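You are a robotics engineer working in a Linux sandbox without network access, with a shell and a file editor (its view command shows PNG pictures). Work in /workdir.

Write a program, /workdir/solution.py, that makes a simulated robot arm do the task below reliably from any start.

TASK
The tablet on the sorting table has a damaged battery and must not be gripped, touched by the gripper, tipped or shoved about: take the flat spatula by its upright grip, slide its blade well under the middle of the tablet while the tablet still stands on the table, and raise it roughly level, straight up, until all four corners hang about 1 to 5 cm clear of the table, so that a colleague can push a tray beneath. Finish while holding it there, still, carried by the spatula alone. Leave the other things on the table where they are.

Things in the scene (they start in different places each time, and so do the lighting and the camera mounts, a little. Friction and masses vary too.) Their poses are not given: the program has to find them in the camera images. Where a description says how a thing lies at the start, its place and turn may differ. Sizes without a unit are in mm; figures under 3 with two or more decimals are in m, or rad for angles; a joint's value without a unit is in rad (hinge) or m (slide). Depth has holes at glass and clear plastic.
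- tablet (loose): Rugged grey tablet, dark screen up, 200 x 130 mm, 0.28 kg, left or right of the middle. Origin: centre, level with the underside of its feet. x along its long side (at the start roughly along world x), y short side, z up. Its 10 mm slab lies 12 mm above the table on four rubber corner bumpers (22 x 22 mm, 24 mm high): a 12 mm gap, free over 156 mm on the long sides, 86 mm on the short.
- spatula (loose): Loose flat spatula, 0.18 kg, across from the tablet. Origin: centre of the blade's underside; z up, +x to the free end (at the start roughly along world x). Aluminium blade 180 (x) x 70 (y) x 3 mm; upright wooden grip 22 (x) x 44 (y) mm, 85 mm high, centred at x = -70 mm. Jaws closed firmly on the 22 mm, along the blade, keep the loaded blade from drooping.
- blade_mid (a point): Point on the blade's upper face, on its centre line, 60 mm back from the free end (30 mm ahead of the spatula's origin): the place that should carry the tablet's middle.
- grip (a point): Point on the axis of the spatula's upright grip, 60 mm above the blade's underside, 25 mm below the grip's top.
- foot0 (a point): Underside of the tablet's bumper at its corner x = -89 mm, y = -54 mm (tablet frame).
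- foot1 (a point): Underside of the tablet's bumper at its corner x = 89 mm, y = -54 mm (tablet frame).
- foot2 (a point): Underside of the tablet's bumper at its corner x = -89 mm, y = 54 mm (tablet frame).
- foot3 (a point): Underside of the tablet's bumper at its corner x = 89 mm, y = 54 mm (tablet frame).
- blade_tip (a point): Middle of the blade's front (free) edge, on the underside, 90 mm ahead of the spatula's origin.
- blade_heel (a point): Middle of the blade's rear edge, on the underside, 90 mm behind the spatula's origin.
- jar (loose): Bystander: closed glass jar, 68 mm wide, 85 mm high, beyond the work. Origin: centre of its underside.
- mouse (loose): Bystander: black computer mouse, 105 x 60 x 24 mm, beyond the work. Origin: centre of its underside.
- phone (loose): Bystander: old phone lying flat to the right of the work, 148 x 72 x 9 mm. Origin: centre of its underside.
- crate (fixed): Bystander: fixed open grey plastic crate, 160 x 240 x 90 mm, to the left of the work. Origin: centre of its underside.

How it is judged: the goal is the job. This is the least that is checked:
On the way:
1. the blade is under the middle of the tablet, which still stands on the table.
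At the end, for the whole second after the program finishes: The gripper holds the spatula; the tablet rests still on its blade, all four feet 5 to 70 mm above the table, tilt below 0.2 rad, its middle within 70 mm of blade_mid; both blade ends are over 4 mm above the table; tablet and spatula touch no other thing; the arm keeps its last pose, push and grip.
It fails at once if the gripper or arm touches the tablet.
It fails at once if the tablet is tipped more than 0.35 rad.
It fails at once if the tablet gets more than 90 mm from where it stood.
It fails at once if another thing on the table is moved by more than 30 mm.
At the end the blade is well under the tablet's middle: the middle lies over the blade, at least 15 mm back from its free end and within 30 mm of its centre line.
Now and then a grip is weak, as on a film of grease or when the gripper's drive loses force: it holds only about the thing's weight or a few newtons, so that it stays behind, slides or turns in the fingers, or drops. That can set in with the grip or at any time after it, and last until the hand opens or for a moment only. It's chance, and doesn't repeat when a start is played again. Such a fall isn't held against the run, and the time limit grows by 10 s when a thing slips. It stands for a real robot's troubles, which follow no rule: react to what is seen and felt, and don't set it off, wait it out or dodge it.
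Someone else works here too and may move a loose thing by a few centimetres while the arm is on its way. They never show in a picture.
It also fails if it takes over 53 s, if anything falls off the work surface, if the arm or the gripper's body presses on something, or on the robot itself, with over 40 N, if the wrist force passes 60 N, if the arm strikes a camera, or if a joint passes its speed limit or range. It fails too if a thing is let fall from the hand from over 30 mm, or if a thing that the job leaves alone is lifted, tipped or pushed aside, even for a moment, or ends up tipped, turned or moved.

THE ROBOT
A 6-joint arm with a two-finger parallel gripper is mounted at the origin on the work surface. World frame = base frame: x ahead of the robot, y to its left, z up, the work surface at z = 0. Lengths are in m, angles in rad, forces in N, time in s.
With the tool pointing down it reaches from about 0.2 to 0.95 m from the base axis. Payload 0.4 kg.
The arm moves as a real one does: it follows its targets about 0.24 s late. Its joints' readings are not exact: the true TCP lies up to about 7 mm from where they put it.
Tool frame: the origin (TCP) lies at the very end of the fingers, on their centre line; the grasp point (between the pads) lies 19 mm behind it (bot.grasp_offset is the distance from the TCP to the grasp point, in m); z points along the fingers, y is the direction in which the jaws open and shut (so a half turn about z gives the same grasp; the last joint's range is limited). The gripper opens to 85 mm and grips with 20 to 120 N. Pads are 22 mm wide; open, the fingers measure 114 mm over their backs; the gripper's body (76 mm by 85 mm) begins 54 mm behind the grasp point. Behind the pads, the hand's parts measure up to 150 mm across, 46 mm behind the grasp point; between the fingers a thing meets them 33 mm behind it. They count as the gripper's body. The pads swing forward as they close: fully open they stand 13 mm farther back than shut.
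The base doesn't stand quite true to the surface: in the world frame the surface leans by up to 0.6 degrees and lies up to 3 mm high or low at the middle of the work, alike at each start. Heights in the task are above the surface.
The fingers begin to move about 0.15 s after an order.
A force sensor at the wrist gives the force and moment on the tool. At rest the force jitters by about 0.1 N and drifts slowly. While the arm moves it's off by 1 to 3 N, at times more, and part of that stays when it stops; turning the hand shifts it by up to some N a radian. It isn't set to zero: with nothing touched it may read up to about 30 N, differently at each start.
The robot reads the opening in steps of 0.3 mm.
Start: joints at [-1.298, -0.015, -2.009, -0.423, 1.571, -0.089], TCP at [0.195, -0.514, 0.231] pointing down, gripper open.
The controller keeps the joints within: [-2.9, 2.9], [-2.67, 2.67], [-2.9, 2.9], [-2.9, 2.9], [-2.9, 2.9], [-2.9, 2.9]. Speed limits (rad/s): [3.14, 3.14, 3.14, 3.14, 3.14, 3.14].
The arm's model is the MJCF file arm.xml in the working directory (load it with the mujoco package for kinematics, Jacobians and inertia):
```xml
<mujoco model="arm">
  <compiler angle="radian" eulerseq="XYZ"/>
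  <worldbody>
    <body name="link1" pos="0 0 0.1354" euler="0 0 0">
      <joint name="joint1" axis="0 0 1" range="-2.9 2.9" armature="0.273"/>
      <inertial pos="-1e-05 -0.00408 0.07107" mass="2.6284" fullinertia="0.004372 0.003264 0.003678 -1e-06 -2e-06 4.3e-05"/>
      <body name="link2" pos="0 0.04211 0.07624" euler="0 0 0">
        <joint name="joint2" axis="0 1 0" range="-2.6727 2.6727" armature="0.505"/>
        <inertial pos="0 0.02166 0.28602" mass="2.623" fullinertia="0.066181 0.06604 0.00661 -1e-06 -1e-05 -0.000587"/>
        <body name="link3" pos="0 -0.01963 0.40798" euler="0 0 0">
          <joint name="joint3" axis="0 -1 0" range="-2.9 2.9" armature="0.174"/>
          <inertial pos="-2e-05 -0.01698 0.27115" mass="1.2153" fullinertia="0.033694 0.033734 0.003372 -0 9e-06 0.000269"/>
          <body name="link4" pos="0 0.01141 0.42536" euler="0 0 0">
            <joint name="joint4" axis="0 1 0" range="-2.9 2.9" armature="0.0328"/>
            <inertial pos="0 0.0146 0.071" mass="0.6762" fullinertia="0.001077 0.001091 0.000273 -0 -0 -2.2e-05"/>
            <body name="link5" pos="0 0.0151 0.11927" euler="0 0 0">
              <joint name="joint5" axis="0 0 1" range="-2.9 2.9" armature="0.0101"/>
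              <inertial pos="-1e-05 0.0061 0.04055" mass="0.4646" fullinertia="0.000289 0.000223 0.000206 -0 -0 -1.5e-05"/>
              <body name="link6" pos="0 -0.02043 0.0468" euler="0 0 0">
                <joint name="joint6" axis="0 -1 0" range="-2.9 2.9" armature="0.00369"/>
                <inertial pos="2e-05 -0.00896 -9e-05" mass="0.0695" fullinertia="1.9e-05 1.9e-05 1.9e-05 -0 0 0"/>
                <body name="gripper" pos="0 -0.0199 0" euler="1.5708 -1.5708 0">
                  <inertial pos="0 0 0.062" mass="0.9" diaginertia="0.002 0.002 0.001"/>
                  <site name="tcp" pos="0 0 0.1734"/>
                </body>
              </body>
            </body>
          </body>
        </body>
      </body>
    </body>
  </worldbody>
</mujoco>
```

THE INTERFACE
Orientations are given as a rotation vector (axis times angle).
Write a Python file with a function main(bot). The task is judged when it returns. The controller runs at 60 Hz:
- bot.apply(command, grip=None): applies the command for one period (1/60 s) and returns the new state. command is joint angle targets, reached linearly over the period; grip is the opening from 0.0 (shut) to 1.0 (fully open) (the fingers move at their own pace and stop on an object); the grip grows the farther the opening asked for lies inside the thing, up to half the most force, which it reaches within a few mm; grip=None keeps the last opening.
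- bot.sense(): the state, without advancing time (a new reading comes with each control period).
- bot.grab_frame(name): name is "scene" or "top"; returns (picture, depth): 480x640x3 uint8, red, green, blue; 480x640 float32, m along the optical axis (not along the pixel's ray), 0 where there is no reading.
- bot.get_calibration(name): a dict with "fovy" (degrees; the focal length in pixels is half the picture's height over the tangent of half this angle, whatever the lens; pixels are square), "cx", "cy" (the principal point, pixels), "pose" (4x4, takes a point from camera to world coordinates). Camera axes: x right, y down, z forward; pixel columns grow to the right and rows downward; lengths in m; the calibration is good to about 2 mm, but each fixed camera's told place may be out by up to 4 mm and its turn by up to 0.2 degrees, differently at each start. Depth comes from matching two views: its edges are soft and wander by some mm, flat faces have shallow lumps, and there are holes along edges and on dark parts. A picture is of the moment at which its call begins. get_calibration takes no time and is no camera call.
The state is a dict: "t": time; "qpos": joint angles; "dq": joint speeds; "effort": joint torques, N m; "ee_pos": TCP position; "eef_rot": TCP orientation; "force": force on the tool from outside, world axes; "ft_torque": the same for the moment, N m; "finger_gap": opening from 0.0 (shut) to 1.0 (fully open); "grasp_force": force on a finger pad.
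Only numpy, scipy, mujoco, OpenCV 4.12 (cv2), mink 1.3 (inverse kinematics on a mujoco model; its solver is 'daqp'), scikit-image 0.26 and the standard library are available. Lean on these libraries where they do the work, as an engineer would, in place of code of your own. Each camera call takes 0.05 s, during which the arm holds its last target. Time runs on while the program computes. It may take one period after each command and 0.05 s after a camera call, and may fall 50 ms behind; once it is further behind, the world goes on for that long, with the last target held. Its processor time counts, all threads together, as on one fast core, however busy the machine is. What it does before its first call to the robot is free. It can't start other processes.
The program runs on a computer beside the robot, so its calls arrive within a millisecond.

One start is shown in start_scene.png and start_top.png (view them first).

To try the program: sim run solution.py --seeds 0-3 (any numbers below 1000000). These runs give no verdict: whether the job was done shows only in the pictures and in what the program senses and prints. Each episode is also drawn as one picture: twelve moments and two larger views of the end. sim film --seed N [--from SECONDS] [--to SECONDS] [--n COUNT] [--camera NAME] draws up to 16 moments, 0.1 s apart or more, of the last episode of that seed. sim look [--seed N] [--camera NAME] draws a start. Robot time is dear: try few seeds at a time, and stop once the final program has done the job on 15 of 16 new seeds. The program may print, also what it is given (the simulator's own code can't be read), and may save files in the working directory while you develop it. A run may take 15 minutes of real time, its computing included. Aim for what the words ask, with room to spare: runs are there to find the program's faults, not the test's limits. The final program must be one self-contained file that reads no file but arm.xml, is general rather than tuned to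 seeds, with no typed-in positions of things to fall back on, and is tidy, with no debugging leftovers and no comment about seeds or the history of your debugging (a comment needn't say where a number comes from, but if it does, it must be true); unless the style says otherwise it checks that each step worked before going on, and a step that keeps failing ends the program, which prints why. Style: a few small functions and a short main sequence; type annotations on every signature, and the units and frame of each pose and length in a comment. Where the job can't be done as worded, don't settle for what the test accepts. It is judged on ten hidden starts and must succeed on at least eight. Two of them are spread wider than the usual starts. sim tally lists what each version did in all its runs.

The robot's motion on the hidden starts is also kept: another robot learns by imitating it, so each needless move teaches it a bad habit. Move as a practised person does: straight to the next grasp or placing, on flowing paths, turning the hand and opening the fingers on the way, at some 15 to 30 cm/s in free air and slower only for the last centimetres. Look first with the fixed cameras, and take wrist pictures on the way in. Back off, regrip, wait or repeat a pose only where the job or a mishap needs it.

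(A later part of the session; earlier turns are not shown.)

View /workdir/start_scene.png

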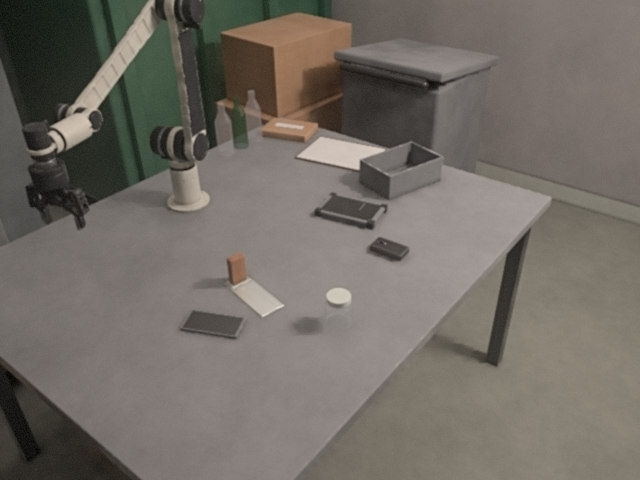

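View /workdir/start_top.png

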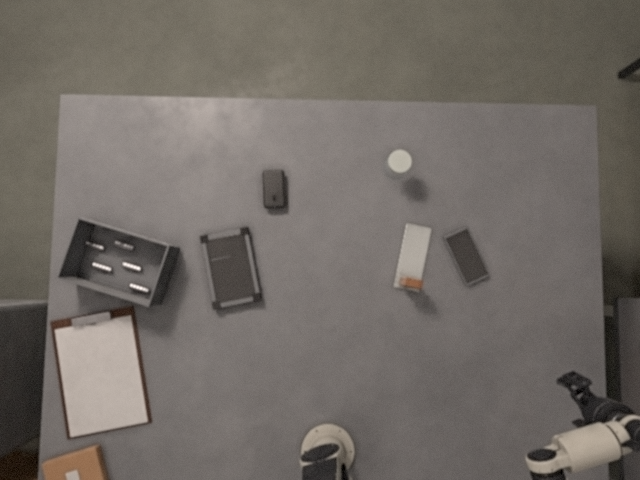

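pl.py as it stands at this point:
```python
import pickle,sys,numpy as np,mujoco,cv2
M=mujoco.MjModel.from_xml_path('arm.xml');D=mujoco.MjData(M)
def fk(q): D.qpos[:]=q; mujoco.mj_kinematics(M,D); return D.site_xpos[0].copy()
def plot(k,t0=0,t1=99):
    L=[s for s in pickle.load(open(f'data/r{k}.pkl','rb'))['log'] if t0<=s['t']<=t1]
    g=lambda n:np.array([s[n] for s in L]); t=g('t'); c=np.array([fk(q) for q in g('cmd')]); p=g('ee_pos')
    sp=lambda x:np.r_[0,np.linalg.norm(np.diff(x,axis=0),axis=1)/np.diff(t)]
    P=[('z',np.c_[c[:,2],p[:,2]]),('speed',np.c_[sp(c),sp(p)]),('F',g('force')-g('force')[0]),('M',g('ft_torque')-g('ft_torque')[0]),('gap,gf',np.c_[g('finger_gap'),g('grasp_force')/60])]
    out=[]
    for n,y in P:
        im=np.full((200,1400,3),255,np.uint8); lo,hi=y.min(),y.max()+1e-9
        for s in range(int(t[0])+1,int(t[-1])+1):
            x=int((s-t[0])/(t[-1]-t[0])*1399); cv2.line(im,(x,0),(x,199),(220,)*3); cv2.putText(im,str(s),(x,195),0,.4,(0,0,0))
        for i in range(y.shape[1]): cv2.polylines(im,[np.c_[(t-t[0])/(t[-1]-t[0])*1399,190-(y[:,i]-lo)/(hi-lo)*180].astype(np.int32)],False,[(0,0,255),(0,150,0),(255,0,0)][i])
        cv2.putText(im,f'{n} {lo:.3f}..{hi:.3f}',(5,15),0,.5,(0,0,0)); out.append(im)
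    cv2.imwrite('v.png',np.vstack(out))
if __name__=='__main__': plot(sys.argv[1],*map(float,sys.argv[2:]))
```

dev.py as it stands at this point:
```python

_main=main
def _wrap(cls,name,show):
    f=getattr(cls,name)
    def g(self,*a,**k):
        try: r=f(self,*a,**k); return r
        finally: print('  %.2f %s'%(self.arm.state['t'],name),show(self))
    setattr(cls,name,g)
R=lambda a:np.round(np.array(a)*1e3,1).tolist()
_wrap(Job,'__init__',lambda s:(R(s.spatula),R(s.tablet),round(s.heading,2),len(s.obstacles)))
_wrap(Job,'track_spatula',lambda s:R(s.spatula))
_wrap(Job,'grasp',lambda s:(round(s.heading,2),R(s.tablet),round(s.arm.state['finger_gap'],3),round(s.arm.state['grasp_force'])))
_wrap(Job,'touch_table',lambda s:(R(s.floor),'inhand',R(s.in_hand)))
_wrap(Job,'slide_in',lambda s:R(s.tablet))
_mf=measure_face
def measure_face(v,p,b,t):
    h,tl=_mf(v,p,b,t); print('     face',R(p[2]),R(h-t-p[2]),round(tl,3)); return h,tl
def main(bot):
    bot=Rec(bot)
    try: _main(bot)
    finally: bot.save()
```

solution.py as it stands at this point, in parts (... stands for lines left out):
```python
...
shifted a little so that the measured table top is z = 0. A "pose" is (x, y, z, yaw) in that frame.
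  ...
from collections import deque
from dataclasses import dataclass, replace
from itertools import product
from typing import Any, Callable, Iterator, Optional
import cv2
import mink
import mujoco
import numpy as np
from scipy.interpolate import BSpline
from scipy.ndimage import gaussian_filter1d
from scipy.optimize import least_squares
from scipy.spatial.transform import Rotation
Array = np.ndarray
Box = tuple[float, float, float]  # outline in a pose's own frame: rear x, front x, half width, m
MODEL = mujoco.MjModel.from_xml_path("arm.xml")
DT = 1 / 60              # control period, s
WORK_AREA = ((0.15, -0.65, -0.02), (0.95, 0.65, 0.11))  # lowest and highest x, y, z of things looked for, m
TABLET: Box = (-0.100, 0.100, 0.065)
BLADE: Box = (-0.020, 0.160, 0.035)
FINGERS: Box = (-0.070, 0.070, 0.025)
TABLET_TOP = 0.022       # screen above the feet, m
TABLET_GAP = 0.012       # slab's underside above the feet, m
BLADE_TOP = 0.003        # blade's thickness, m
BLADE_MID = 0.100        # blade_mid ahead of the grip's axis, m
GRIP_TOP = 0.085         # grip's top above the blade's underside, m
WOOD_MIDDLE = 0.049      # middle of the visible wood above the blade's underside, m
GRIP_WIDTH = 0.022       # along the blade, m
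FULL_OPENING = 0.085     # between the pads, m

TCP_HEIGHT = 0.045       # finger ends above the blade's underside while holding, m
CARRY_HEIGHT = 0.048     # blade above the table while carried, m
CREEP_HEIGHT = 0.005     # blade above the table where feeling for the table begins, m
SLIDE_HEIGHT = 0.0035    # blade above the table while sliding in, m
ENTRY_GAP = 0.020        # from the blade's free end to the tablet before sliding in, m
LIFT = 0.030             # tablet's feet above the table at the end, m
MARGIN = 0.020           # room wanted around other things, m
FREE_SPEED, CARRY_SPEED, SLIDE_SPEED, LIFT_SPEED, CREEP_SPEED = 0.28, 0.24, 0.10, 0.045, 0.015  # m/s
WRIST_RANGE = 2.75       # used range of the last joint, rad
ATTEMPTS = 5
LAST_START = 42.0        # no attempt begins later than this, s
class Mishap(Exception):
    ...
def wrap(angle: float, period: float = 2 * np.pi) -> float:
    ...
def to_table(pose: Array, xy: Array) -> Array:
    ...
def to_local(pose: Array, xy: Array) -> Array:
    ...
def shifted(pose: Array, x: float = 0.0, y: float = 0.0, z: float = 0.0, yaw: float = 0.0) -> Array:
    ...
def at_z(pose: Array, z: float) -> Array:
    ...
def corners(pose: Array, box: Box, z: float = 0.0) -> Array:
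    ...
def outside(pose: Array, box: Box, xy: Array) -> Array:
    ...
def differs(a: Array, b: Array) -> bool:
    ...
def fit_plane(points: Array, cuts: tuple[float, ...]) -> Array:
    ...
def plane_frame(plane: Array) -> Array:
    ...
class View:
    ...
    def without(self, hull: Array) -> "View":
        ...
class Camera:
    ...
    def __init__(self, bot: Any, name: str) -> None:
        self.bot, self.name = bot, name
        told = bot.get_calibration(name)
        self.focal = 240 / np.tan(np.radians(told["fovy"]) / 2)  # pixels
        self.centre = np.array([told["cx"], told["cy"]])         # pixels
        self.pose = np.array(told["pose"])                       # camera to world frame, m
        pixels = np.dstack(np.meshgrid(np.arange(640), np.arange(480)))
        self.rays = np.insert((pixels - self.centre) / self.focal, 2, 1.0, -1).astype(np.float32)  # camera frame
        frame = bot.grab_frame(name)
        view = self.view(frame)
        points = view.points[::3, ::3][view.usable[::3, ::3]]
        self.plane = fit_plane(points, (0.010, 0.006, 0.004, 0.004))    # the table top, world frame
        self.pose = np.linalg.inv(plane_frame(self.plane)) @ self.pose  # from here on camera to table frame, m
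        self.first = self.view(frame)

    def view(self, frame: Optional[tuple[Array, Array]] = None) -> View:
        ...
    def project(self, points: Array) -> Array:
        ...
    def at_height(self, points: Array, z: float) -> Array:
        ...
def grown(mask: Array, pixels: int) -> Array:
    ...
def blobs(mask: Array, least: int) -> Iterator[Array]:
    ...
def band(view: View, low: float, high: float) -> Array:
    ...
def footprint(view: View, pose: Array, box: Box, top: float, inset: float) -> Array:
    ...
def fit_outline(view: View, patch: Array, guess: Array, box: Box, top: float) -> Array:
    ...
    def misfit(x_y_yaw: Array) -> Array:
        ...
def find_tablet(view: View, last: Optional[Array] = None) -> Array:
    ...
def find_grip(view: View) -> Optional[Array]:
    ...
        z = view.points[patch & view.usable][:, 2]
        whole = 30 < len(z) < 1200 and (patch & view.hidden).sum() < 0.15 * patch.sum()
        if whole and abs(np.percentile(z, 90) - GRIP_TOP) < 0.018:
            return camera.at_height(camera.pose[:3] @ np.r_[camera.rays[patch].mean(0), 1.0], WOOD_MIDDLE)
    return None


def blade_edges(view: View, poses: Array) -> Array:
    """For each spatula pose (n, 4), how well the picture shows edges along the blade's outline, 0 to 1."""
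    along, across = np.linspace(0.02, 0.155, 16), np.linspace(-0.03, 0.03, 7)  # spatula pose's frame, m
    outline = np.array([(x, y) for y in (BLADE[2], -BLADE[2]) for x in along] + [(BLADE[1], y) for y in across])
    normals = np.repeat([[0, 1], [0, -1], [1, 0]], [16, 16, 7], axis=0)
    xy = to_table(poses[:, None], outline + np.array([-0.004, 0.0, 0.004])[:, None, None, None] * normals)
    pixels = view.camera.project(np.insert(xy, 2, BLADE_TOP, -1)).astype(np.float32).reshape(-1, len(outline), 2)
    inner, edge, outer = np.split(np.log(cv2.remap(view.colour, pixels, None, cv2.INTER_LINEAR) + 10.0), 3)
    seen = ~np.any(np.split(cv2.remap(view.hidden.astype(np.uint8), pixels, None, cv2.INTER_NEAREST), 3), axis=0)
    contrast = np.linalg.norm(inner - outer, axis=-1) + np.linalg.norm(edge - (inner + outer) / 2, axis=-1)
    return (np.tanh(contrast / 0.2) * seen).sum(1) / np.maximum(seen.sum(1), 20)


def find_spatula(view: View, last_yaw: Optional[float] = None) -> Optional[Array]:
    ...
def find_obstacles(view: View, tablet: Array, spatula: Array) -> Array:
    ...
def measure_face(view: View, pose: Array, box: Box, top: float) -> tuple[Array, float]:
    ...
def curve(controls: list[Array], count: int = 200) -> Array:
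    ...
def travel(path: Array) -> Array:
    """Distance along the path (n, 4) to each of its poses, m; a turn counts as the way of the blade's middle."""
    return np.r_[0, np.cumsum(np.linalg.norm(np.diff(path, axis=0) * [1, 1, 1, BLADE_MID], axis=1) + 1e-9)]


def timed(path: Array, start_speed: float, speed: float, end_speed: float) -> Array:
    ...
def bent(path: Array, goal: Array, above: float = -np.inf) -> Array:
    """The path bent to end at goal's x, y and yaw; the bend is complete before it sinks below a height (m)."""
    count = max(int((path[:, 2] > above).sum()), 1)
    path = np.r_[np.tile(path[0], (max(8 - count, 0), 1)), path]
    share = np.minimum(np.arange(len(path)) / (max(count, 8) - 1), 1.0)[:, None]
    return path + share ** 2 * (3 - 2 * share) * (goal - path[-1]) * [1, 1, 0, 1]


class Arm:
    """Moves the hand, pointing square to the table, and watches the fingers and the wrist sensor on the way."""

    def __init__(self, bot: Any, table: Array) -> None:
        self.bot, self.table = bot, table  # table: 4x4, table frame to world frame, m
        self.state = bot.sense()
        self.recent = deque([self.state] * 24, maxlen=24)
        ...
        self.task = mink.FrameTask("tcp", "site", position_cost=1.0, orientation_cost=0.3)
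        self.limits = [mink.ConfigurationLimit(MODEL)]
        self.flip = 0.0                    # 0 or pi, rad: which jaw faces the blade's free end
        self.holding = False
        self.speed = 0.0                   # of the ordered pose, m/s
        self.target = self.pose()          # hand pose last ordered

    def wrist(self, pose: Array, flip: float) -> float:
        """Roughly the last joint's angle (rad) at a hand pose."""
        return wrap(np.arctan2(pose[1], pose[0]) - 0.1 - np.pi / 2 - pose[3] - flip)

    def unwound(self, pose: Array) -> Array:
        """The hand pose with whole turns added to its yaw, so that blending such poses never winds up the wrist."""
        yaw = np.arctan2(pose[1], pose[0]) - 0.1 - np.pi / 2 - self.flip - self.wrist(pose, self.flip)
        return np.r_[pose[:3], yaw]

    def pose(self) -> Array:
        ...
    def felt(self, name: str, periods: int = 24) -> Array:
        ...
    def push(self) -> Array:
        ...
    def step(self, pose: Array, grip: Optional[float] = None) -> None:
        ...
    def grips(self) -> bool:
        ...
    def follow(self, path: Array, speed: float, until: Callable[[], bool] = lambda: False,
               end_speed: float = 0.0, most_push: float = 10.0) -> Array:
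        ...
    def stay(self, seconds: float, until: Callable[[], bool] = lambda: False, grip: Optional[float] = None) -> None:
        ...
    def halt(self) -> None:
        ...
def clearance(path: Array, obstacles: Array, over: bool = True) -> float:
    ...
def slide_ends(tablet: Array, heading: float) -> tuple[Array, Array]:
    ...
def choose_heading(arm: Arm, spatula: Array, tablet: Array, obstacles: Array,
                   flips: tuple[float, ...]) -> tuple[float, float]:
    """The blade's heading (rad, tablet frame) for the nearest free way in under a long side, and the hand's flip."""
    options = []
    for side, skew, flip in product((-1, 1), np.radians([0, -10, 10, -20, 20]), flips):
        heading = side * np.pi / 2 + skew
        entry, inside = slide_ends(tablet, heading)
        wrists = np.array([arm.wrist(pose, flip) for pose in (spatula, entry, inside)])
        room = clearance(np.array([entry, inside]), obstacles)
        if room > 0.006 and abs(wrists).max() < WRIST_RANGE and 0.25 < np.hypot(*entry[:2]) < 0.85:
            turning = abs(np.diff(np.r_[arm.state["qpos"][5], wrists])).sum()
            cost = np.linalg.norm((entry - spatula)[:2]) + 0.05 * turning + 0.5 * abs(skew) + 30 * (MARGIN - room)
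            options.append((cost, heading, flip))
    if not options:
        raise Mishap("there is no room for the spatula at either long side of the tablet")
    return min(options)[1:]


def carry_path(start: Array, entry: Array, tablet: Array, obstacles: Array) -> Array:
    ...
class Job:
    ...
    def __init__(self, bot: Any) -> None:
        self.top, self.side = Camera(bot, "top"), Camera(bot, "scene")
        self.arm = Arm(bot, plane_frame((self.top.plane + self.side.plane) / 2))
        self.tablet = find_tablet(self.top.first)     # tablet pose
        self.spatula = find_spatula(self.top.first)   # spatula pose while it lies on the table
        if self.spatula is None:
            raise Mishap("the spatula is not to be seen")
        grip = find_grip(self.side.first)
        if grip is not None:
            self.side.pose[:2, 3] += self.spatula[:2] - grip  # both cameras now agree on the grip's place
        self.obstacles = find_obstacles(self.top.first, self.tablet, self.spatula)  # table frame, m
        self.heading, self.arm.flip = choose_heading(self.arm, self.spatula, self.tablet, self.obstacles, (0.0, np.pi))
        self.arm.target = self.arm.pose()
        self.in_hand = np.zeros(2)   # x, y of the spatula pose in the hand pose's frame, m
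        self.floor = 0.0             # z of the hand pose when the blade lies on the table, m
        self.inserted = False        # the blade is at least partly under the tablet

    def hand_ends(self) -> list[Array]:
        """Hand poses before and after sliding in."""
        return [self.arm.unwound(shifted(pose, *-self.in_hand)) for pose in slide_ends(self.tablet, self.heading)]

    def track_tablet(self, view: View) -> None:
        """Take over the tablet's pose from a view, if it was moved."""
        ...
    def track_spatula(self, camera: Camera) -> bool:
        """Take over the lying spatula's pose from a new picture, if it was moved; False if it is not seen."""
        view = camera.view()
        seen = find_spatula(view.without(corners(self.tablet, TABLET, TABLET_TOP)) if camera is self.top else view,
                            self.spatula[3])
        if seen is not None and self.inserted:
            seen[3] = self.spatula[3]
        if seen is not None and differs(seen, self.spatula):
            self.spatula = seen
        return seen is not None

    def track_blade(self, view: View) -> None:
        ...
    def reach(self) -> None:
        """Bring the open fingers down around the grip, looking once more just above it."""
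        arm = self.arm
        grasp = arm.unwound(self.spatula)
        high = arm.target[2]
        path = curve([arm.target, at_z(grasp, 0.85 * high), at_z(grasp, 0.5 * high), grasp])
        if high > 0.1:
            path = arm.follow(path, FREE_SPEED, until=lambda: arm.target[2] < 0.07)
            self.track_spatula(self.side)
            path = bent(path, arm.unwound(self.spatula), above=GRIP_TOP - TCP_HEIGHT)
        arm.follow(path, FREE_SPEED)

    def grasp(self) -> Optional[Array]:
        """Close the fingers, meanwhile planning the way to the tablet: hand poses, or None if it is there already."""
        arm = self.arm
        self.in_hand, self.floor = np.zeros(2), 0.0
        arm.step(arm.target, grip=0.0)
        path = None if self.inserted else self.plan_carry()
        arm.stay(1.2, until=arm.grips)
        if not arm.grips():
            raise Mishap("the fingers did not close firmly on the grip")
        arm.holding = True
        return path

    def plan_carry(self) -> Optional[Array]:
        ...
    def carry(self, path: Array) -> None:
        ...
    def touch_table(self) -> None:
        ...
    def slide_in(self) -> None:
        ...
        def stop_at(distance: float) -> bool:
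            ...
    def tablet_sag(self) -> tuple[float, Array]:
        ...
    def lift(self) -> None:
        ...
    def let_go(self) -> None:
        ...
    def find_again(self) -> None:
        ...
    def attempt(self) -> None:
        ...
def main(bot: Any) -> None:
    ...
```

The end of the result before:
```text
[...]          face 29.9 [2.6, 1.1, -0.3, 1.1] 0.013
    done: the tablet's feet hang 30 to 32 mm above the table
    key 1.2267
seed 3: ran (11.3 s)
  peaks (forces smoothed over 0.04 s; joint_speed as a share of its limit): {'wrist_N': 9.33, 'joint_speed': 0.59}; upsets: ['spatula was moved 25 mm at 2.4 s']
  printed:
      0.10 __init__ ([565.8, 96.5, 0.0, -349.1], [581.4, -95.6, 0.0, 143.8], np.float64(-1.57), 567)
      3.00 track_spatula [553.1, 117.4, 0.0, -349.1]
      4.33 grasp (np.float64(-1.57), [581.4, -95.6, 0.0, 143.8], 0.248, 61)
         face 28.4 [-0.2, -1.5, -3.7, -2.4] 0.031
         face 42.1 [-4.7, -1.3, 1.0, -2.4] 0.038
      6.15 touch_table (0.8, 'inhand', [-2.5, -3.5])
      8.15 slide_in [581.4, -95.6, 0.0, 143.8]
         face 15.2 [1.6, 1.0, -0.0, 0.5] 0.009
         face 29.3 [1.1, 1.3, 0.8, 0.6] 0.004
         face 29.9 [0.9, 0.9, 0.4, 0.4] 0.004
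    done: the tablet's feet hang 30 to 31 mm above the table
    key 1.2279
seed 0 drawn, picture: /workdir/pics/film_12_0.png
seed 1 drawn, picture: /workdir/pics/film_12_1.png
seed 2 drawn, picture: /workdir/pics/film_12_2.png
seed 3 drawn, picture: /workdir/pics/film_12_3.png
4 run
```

```bash
cd /workdir; python3 pl.py 1.2236
```

View /workdir/v.png

View /workdir/pics/film_12_3.png

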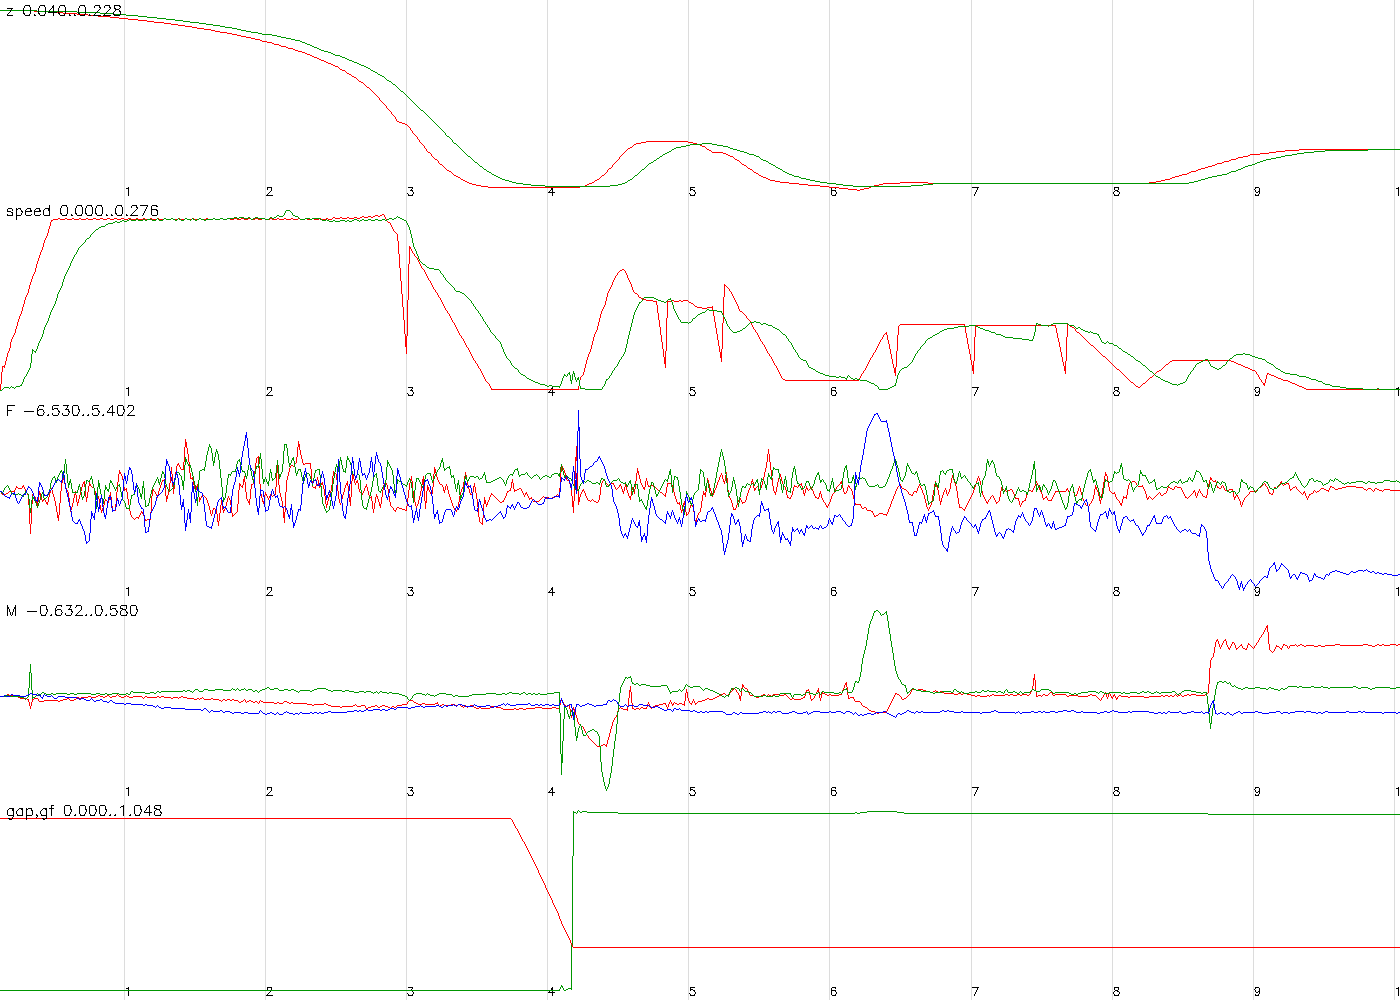

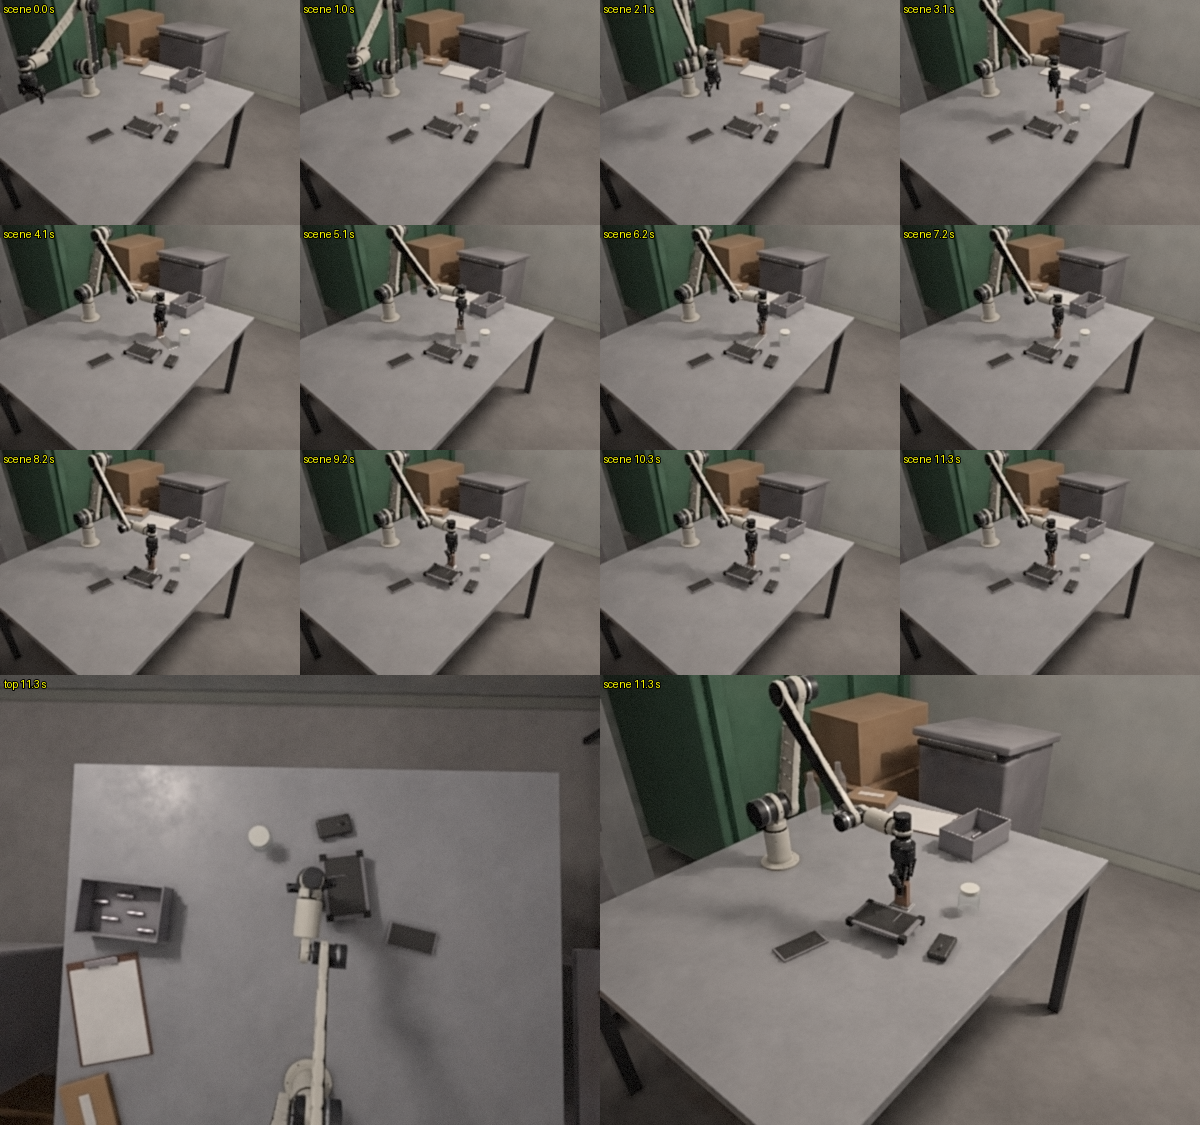

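```bash
cd /workdir; cat > ed.py <<'E'
s=open('solution.py').read()
def rep(a,b):
    global s
    assert s.count(a)==1,a
    s=s.replace(a,b)
rep('''        frame = bot.grab_frame(name)
        view = self.view(frame)
''','''        self.first = bot.grab_frame(name)
        view = self.view(self.first)
''')
rep('''        self.first = self.view(frame)
''','')
rep('''        self.tablet = find_tablet(self.top.first)     # tablet pose
        self.spatula = find_spatula(self.top.first)   # spatula pose while it lies on the table
        if self.spatula is None:
            raise Mishap("the spatula is not to be seen")
        grip = find_grip(self.side.first)
        if grip is not None:
            self.side.pose[:2, 3] += self.spatula[:2] - grip  # both cameras now agree on the grip's place
        self.obstacles = find_obstacles(self.top.first, self.tablet, self.spatula)  # table frame, m
''','''        align([self.top, self.side])
        view = self.top.view(self.top.first)
        self.tablet = find_tablet(view)     # tablet pose
        self.spatula = find_spatula(view)   # spatula pose while it lies on the table
        if self.spatula is None:
            raise Mishap("the spatula is not to be seen")
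        self.obstacles = find_obstacles(view, self.tablet, self.spatula)  # table frame, m
''')
rep('''def blade_edges(''','''def align(cameras: list[Camera]) -> None:
    """Shift the cameras so that they agree on the grip's place in their first pictures, averaging their errors."""
    grips = [find_grip(camera.view(camera.first)) for camera in cameras]
    if all(grip is not None for grip in grips):
        for camera, grip in zip(cameras, grips):
            camera.pose[:2, 3] += np.mean(grips, axis=0) - grip


def blade_edges(''')
rep('''        view = camera.view()
        seen = find_spatula(view.without(corners(self.tablet, TABLET, TABLET_TOP)) if camera is self.top else view,
                            self.spatula[3])
''','''        seen = find_spatula(camera.view(), self.spatula[3])
''')
rep('''a turn counts as the way of the blade's middle."""
    return np.r_[0, np.cumsum(np.linalg.norm(np.diff(path, axis=0) * [1, 1, 1, BLADE_MID], axis=1) + 1e-9)]''',
'''a turn of 1 rad counts as 0.13 m."""
    return np.r_[0, np.cumsum(np.linalg.norm(np.diff(path, axis=0) * [1, 1, 1, 0.13], axis=1) + 1e-9)]''')
rep('''    def wrist(self, pose: Array, flip: float) -> float:
        """Roughly the last joint's angle (rad) at a hand pose."""
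        return wrap(np.arctan2(pose[1], pose[0]) - 0.1 - np.pi / 2 - pose[3] - flip)

''','')
rep('''        yaw = np.arctan2(pose[1], pose[0]) - 0.1 - np.pi / 2 - self.flip - self.wrist(pose, self.flip)
        return np.r_[pose[:3], yaw]
''','''        angle = wrist_angle(pose, self.flip)
        return shifted(pose, yaw=angle - wrap(angle))
''')
rep('''class Arm:''','''def wrist_angle(pose: Array, flip: float) -> float:
    """Roughly the last joint's angle, not wrapped, at a hand pose with the jaws turned by flip; rad."""
    first_joint = np.arctan2(pose[1], pose[0]) - np.arcsin(ARM_OFFSET / np.hypot(pose[0], pose[1]))
    return first_joint - np.pi / 2 - pose[3] - flip


class Arm:''')
rep('arm.wrist(pose, flip)','wrap(wrist_angle(pose, flip))')
rep('''FULL_OPENING = 0.085     # between the pads, m
''','''FULL_OPENING = 0.085     # between the pads, m
ARM_OFFSET = 0.049       # of the wrist, sideways from the first joint's axis, m
''')
rep('''looking once more just above it."""
        arm = self.arm
        grasp = arm.unwound(self.spatula)
        high = arm.target[2]
        path = curve([arm.target, at_z(grasp, 0.85 * high), at_z(grasp, 0.5 * high), grasp])
        if high > 0.1:
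            path = arm.follow(path, FREE_SPEED, until=lambda: arm.target[2] < 0.07)
            self.track_spatula(self.side)
            path = bent(path, arm.unwound(self.spatula), above=GRIP_TOP - TCP_HEIGHT)
''','''looking on the way whether it has been moved."""
        arm = self.arm
        grasp, high = self.hand_at_grip(), arm.target[2]
        path = curve([arm.target, at_z(grasp, 0.85 * high), at_z(grasp, 0.5 * high), grasp])
        for z in (z for z in (0.105, 0.05) if z < high):
            path = arm.follow(path, FREE_SPEED, until=lambda: arm.target[2] < z)
            self.track_spatula(self.side)
            path = bent(path, self.hand_at_grip(), above=GRIP_TOP - TCP_HEIGHT)
''')
rep('''    def hand_ends(''','''    def hand_at_grip(self) -> Array:
        """Hand pose for taking the spatula."""
        return self.arm.unwound(shifted(self.spatula, -self.in_hand[0]))

    def hand_ends(''')
rep('''        self.in_hand, self.floor = np.zeros(2), 0.0
''','''        self.in_hand[1], self.floor = 0.0, 0.0
''')
open('solution.py','w').write(s)
E
python3 ed.py; sed -i 's/round(s.heading,2)/round(float(s.heading),2)/g' dev.py; cat solution.py rec.py dev.py > exp.py; sim run exp.py --seeds 4-11 | grep -v drawn
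```

```text
seed 4: ran (10.87 s)
  peaks (forces smoothed over 0.04 s; joint_speed as a share of its limit): {'wrist_N': 4.51, 'joint_speed': 0.41}
  printed:
      0.10 __init__ ([437.2, -158.9, 0.0, -174.5], [568.4, 164.5, 0.0, 111.5], 1.57, 696)
      1.75 track_spatula [437.2, -158.9, 0.0, -174.5]
      2.07 track_spatula [437.2, -158.9, 0.0, -174.5]
      3.25 grasp (1.57, [568.4, 164.5, 0.0, 111.5], 0.252, 61)
         face 29.3 [-3.0, -4.5, -2.1, -0.6] 0.035
         face 44.6 [-3.2, -6.2, -2.2, 0.9] 0.06
      5.72 touch_table (1.8, 'inhand', [-2.2, 2.6])
      7.72 slide_in [568.4, 164.5, 0.0, 111.5]
         face 15.0 [2.9, -0.1, -0.6, 2.4] 0.015
         face 29.3 [2.1, -0.6, 0.6, 3.3] 0.016
         face 29.9 [1.9, -0.1, 0.3, 2.3] 0.01
    done: the tablet's feet hang 30 to 32 mm above the table
    key 1.2278
seed 5: ran (11.92 s, 0.11 s of it while the program computed)
  peaks (forces smoothed over 0.04 s; joint_speed as a share of its limit): {'wrist_N': 6.51, 'joint_speed': 0.39}
  printed:
      0.10 __init__ ([571.1, 107.2, 0.0, -645.8], [514.9, -247.1, 0.0, -398.0], -1.57, 706)
      2.90 track_spatula [571.1, 107.2, 0.0, -645.8]
      3.28 track_spatula [571.1, 107.2, 0.0, -645.8]
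      4.47 grasp (-1.57, [514.9, -247.1, 0.0, -398.0], 0.248, 62)
         face 28.8 [1.3, -1.6, -3.9, -1.0] 0.036
         face 45.3 [-2.2, -0.7, 0.6, -0.8] 0.021
      6.72 touch_table (1.0, 'inhand', [-2.5, -3.7])
      8.72 slide_in [514.9, -247.1, 0.0, -398.0]
         face 15.6 [1.3, -0.6, 1.2, 3.0] 0.017
         face 29.3 [1.5, -0.5, 0.7, 2.7] 0.014
         face 29.9 [1.2, 0.1, 0.8, 2.0] 0.008
    done: the tablet's feet hang 30 to 32 mm above the table
    key 1.2150
seed 6: ran (10.87 s)
  peaks (forces smoothed over 0.04 s; joint_speed as a share of its limit): {'wrist_N': 4.65, 'joint_speed': 0.4}
  printed:
      0.10 __init__ ([487.7, -185.5, 0.0, 122.2], [546.4, 158.7, 0.0, 314.4], 1.57, 708)
      1.78 track_spatula [487.7, -185.5, 0.0, 122.2]
      2.10 track_spatula [487.7, -185.5, 0.0, 122.2]
      3.27 grasp (1.57, [546.4, 158.7, 0.0, 314.4], 0.248, 62)
         face 28.7 [-3.4, -2.4, -2.0, -3.0] 0.008
         face 45.3 [0.6, -2.3, -2.7, 0.1] 0.017
      5.72 touch_table (1.4, 'inhand', [1.2, 0.7])
      7.72 slide_in [546.4, 158.7, 0.0, 314.4]
         face 15.5 [1.7, -0.5, -0.4, 1.8] 0.011
         face 29.3 [2.3, 0.8, -1.4, 0.1] 0.018
         face 29.9 [2.4, 1.0, -0.8, 0.5] 0.016
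    done: the tablet's feet hang 29 to 32 mm above the table
    key 1.2157
seed 7: ran (11.8 s, 0.07 s of it while the program computed)
  peaks (forces smoothed over 0.04 s; joint_speed as a share of its limit): {'wrist_N': 3.76, 'joint_speed': 0.55}
  printed:
      0.10 __init__ ([497.1, 148.2, 0.0, -226.9], [523.8, -24.9, 0.0, 106.2], -1.57, 717)
      2.98 track_spatula [497.1, 148.2, 0.0, -226.9]
      3.37 track_spatula [497.1, 148.2, 0.0, -226.9]
      4.55 grasp (-1.57, [523.8, -24.9, 0.0, 106.2], 0.248, 62)
         face 28.2 [1.5, -2.8, -3.7, 0.6] 0.027
         face 44.4 [-1.8, -1.1, -1.8, -2.5] 0.011
      6.67 touch_table (1.0, 'inhand', [0.4, -4.0])
      8.65 slide_in [523.8, -24.9, 0.0, 106.2]
         face 15.1 [-1.2, -1.8, -1.2, -0.5] 0.006
         face 29.3 [-2.1, -1.4, -0.3, -1.0] 0.009
         face 29.9 [-1.2, -1.9, -1.5, -0.7] 0.005
    done: the tablet's feet hang 28 to 29 mm above the table
    key 1.2071
seed 8: ran (14.88 s, 0.13 s of it while the program computed)
  peaks (forces smoothed over 0.04 s; joint_speed as a share of its limit): {'wrist_N': 7.84, 'joint_speed': 0.53}; upsets: ['spatula was moved 16 mm at 2.2 s']
  printed:
      0.10 __init__ ([517.3, -132.1, 0.0, -296.7], [501.2, 189.1, 0.0, 9.3], 1.57, 710)
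      2.07 track_spatula [517.3, -132.1, 0.0, -296.7]
      2.38 track_spatula [527.0, -119.0, 0.0, -279.3]
      3.63 grasp (1.57, [501.2, 189.1, 0.0, 9.3], 0.248, 61)
    3.9 s: the fingers lost their hold on the spatula
      5.77 track_spatula [526.2, -118.6, 0.0, -6561.7]
      6.13 track_spatula [526.2, -118.6, 0.0, -6561.7]
      7.32 grasp (1.57, [501.2, 189.1, 0.0, 9.3], 0.248, 63)
         face 29.1 [-0.9, -3.9, -3.6, -0.5] 0.018
         face 44.5 [-0.3, -2.0, -2.7, -1.0] 0.013
      9.67 touch_table (0.6, 'inhand', [0.2, -0.8])
      11.67 slide_in [501.2, 189.1, 0.0, 9.3]
         face 15.5 [2.0, -1.1, -2.3, 0.8] 0.018
         face 29.3 [1.3, -0.8, -1.7, 0.4] 0.013
         face 29.9 [1.6, -1.0, -1.7, 0.9] 0.014
    done: the tablet's feet hang 28 to 32 mm above the table
    key 1.2177
seed 9: ran (12.42 s)
  peaks (forces smoothed over 0.04 s; joint_speed as a share of its limit): {'wrist_N': 10.82, 'joint_speed': 0.38}; upsets: ['spatula was moved 22 mm at 3.4 s']
  printed:
      0.10 __init__ ([515.4, 196.4, 0.0, 244.3], [528.1, -217.2, 0.0, 209.8], -1.57, 674)
      3.15 track_spatula [514.7, 198.6, 0.0, 384.0]
      3.58 track_spatula [496.4, 187.6, 0.0, 384.0]
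      4.83 grasp (-1.57, [528.1, -217.2, 0.0, 209.8], 0.264, 58)
         face 29.4 [1.5, 1.1, -4.6, -4.2] 0.082
         face 44.6 [2.4, -2.9, -4.7, 0.6] 0.039
      7.28 touch_table (0.7, 'inhand', [3.1, -7.9])
      9.27 slide_in [528.1, -217.2, 0.0, 209.8]
         face 15.1 [-0.3, -0.7, -1.1, -0.7] 0.004
         face 29.3 [-1.2, -0.5, 0.0, -0.7] 0.005
         face 29.9 [-1.3, -0.2, 0.6, -0.5] 0.008
    done: the tablet's feet hang 29 to 30 mm above the table
    key 1.2273
seed 10: ran (20.77 s, 0.05 s of it while the program computed)
  peaks (forces smoothed over 0.04 s; joint_speed as a share of its limit): {'wrist_N': 11.64, 'joint_speed': 0.52}
  printed:
      0.10 __init__ ([439.4, -271.6, 0.0, -122.2], [548.3, 144.8, 0.0, -141.2], 1.57, 783)
      1.53 track_spatula [439.4, -271.6, 0.0, -122.2]
      1.85 track_spatula [439.4, -271.6, 0.0, -122.2]
      3.02 grasp (1.57, [548.3, 144.8, 0.0, -141.2], 0.252, 63)
    3.2 s: the fingers lost their hold on the spatula
      5.12 track_spatula [439.0, -271.1, 0.0, -6402.3]
      6.58 track_spatula [439.0, -271.1, 0.0, -6402.3]
      7.22 track_spatula [439.0, -271.1, 0.0, -6402.3]
      7.58 track_spatula [439.0, -271.1, 0.0, -6402.3]
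      8.75 grasp (1.57, [548.3, 144.8, 0.0, -141.2], 0.248, 62)
         face 29.4 [-2.7, -1.8, 0.3, -0.7] 0.03
         face 44.7 [-2.4, -1.3, -1.4, -2.5] 0.006
      11.25 touch_table (0.3, 'inhand', [-1.5, 3.4])
      13.25 slide_in [548.3, 144.8, 0.0, -141.2]
    13.6 s: the fingers lost their hold on the spatula
      15.40 track_spatula [544.9, 51.0, 0.0, -4853.8]
      15.78 track_spatula [544.9, 51.0, 0.0, -4853.8]
      16.95 grasp (1.57, [548.3, 144.8, 0.0, -141.2], 0.248, 61)
      17.60 slide_in [548.3, 144.8, 0.0, -141.2]
         face 15.0 [1.0, -1.2, -2.3, -0.1] 0.014
         face 29.3 [0.3, -0.2, -1.9, -1.3] 0.013
         face 29.9 [0.7, -1.7, -2.0, 0.4] 0.013
    done: the tablet's feet hang 28 to 31 mm above the table
    key 1.2333
seed 11: ran (11.03 s)
  peaks (forces smoothed over 0.04 s; joint_speed as a share of its limit): {'wrist_N': 8.67, 'joint_speed': 0.47}
  printed:
      0.10 __init__ ([478.6, -139.5, 0.0, -750.5], [571.7, 122.9, 0.0, -755.3], 1.57, 768)
      2.08 track_spatula [478.6, -139.5, 0.0, -750.5]
      2.42 track_spatula [478.6, -139.5, 0.0, -750.5]
      3.60 grasp (1.57, [571.7, 122.9, 0.0, -755.3], 0.248, 61)
         face 28.9 [-6.6, -2.4, 0.8, -3.4] 0.051
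         face 45.2 [-2.2, -4.1, -3.0, -1.1] 0.019
      5.88 touch_table (0.6, 'inhand', [-7.0, 5.5])
      7.88 slide_in [571.7, 122.9, 0.0, -755.3]
         face 15.1 [0.4, -1.7, -2.5, -0.3] 0.012
         face 29.3 [0.5, -1.6, -1.9, 0.1] 0.01
         face 29.9 [0.8, -1.5, -2.2, 0.0] 0.013
    done: the tablet's feet hang 28 to 31 mm above the table
    key 1.2333
8 run
```

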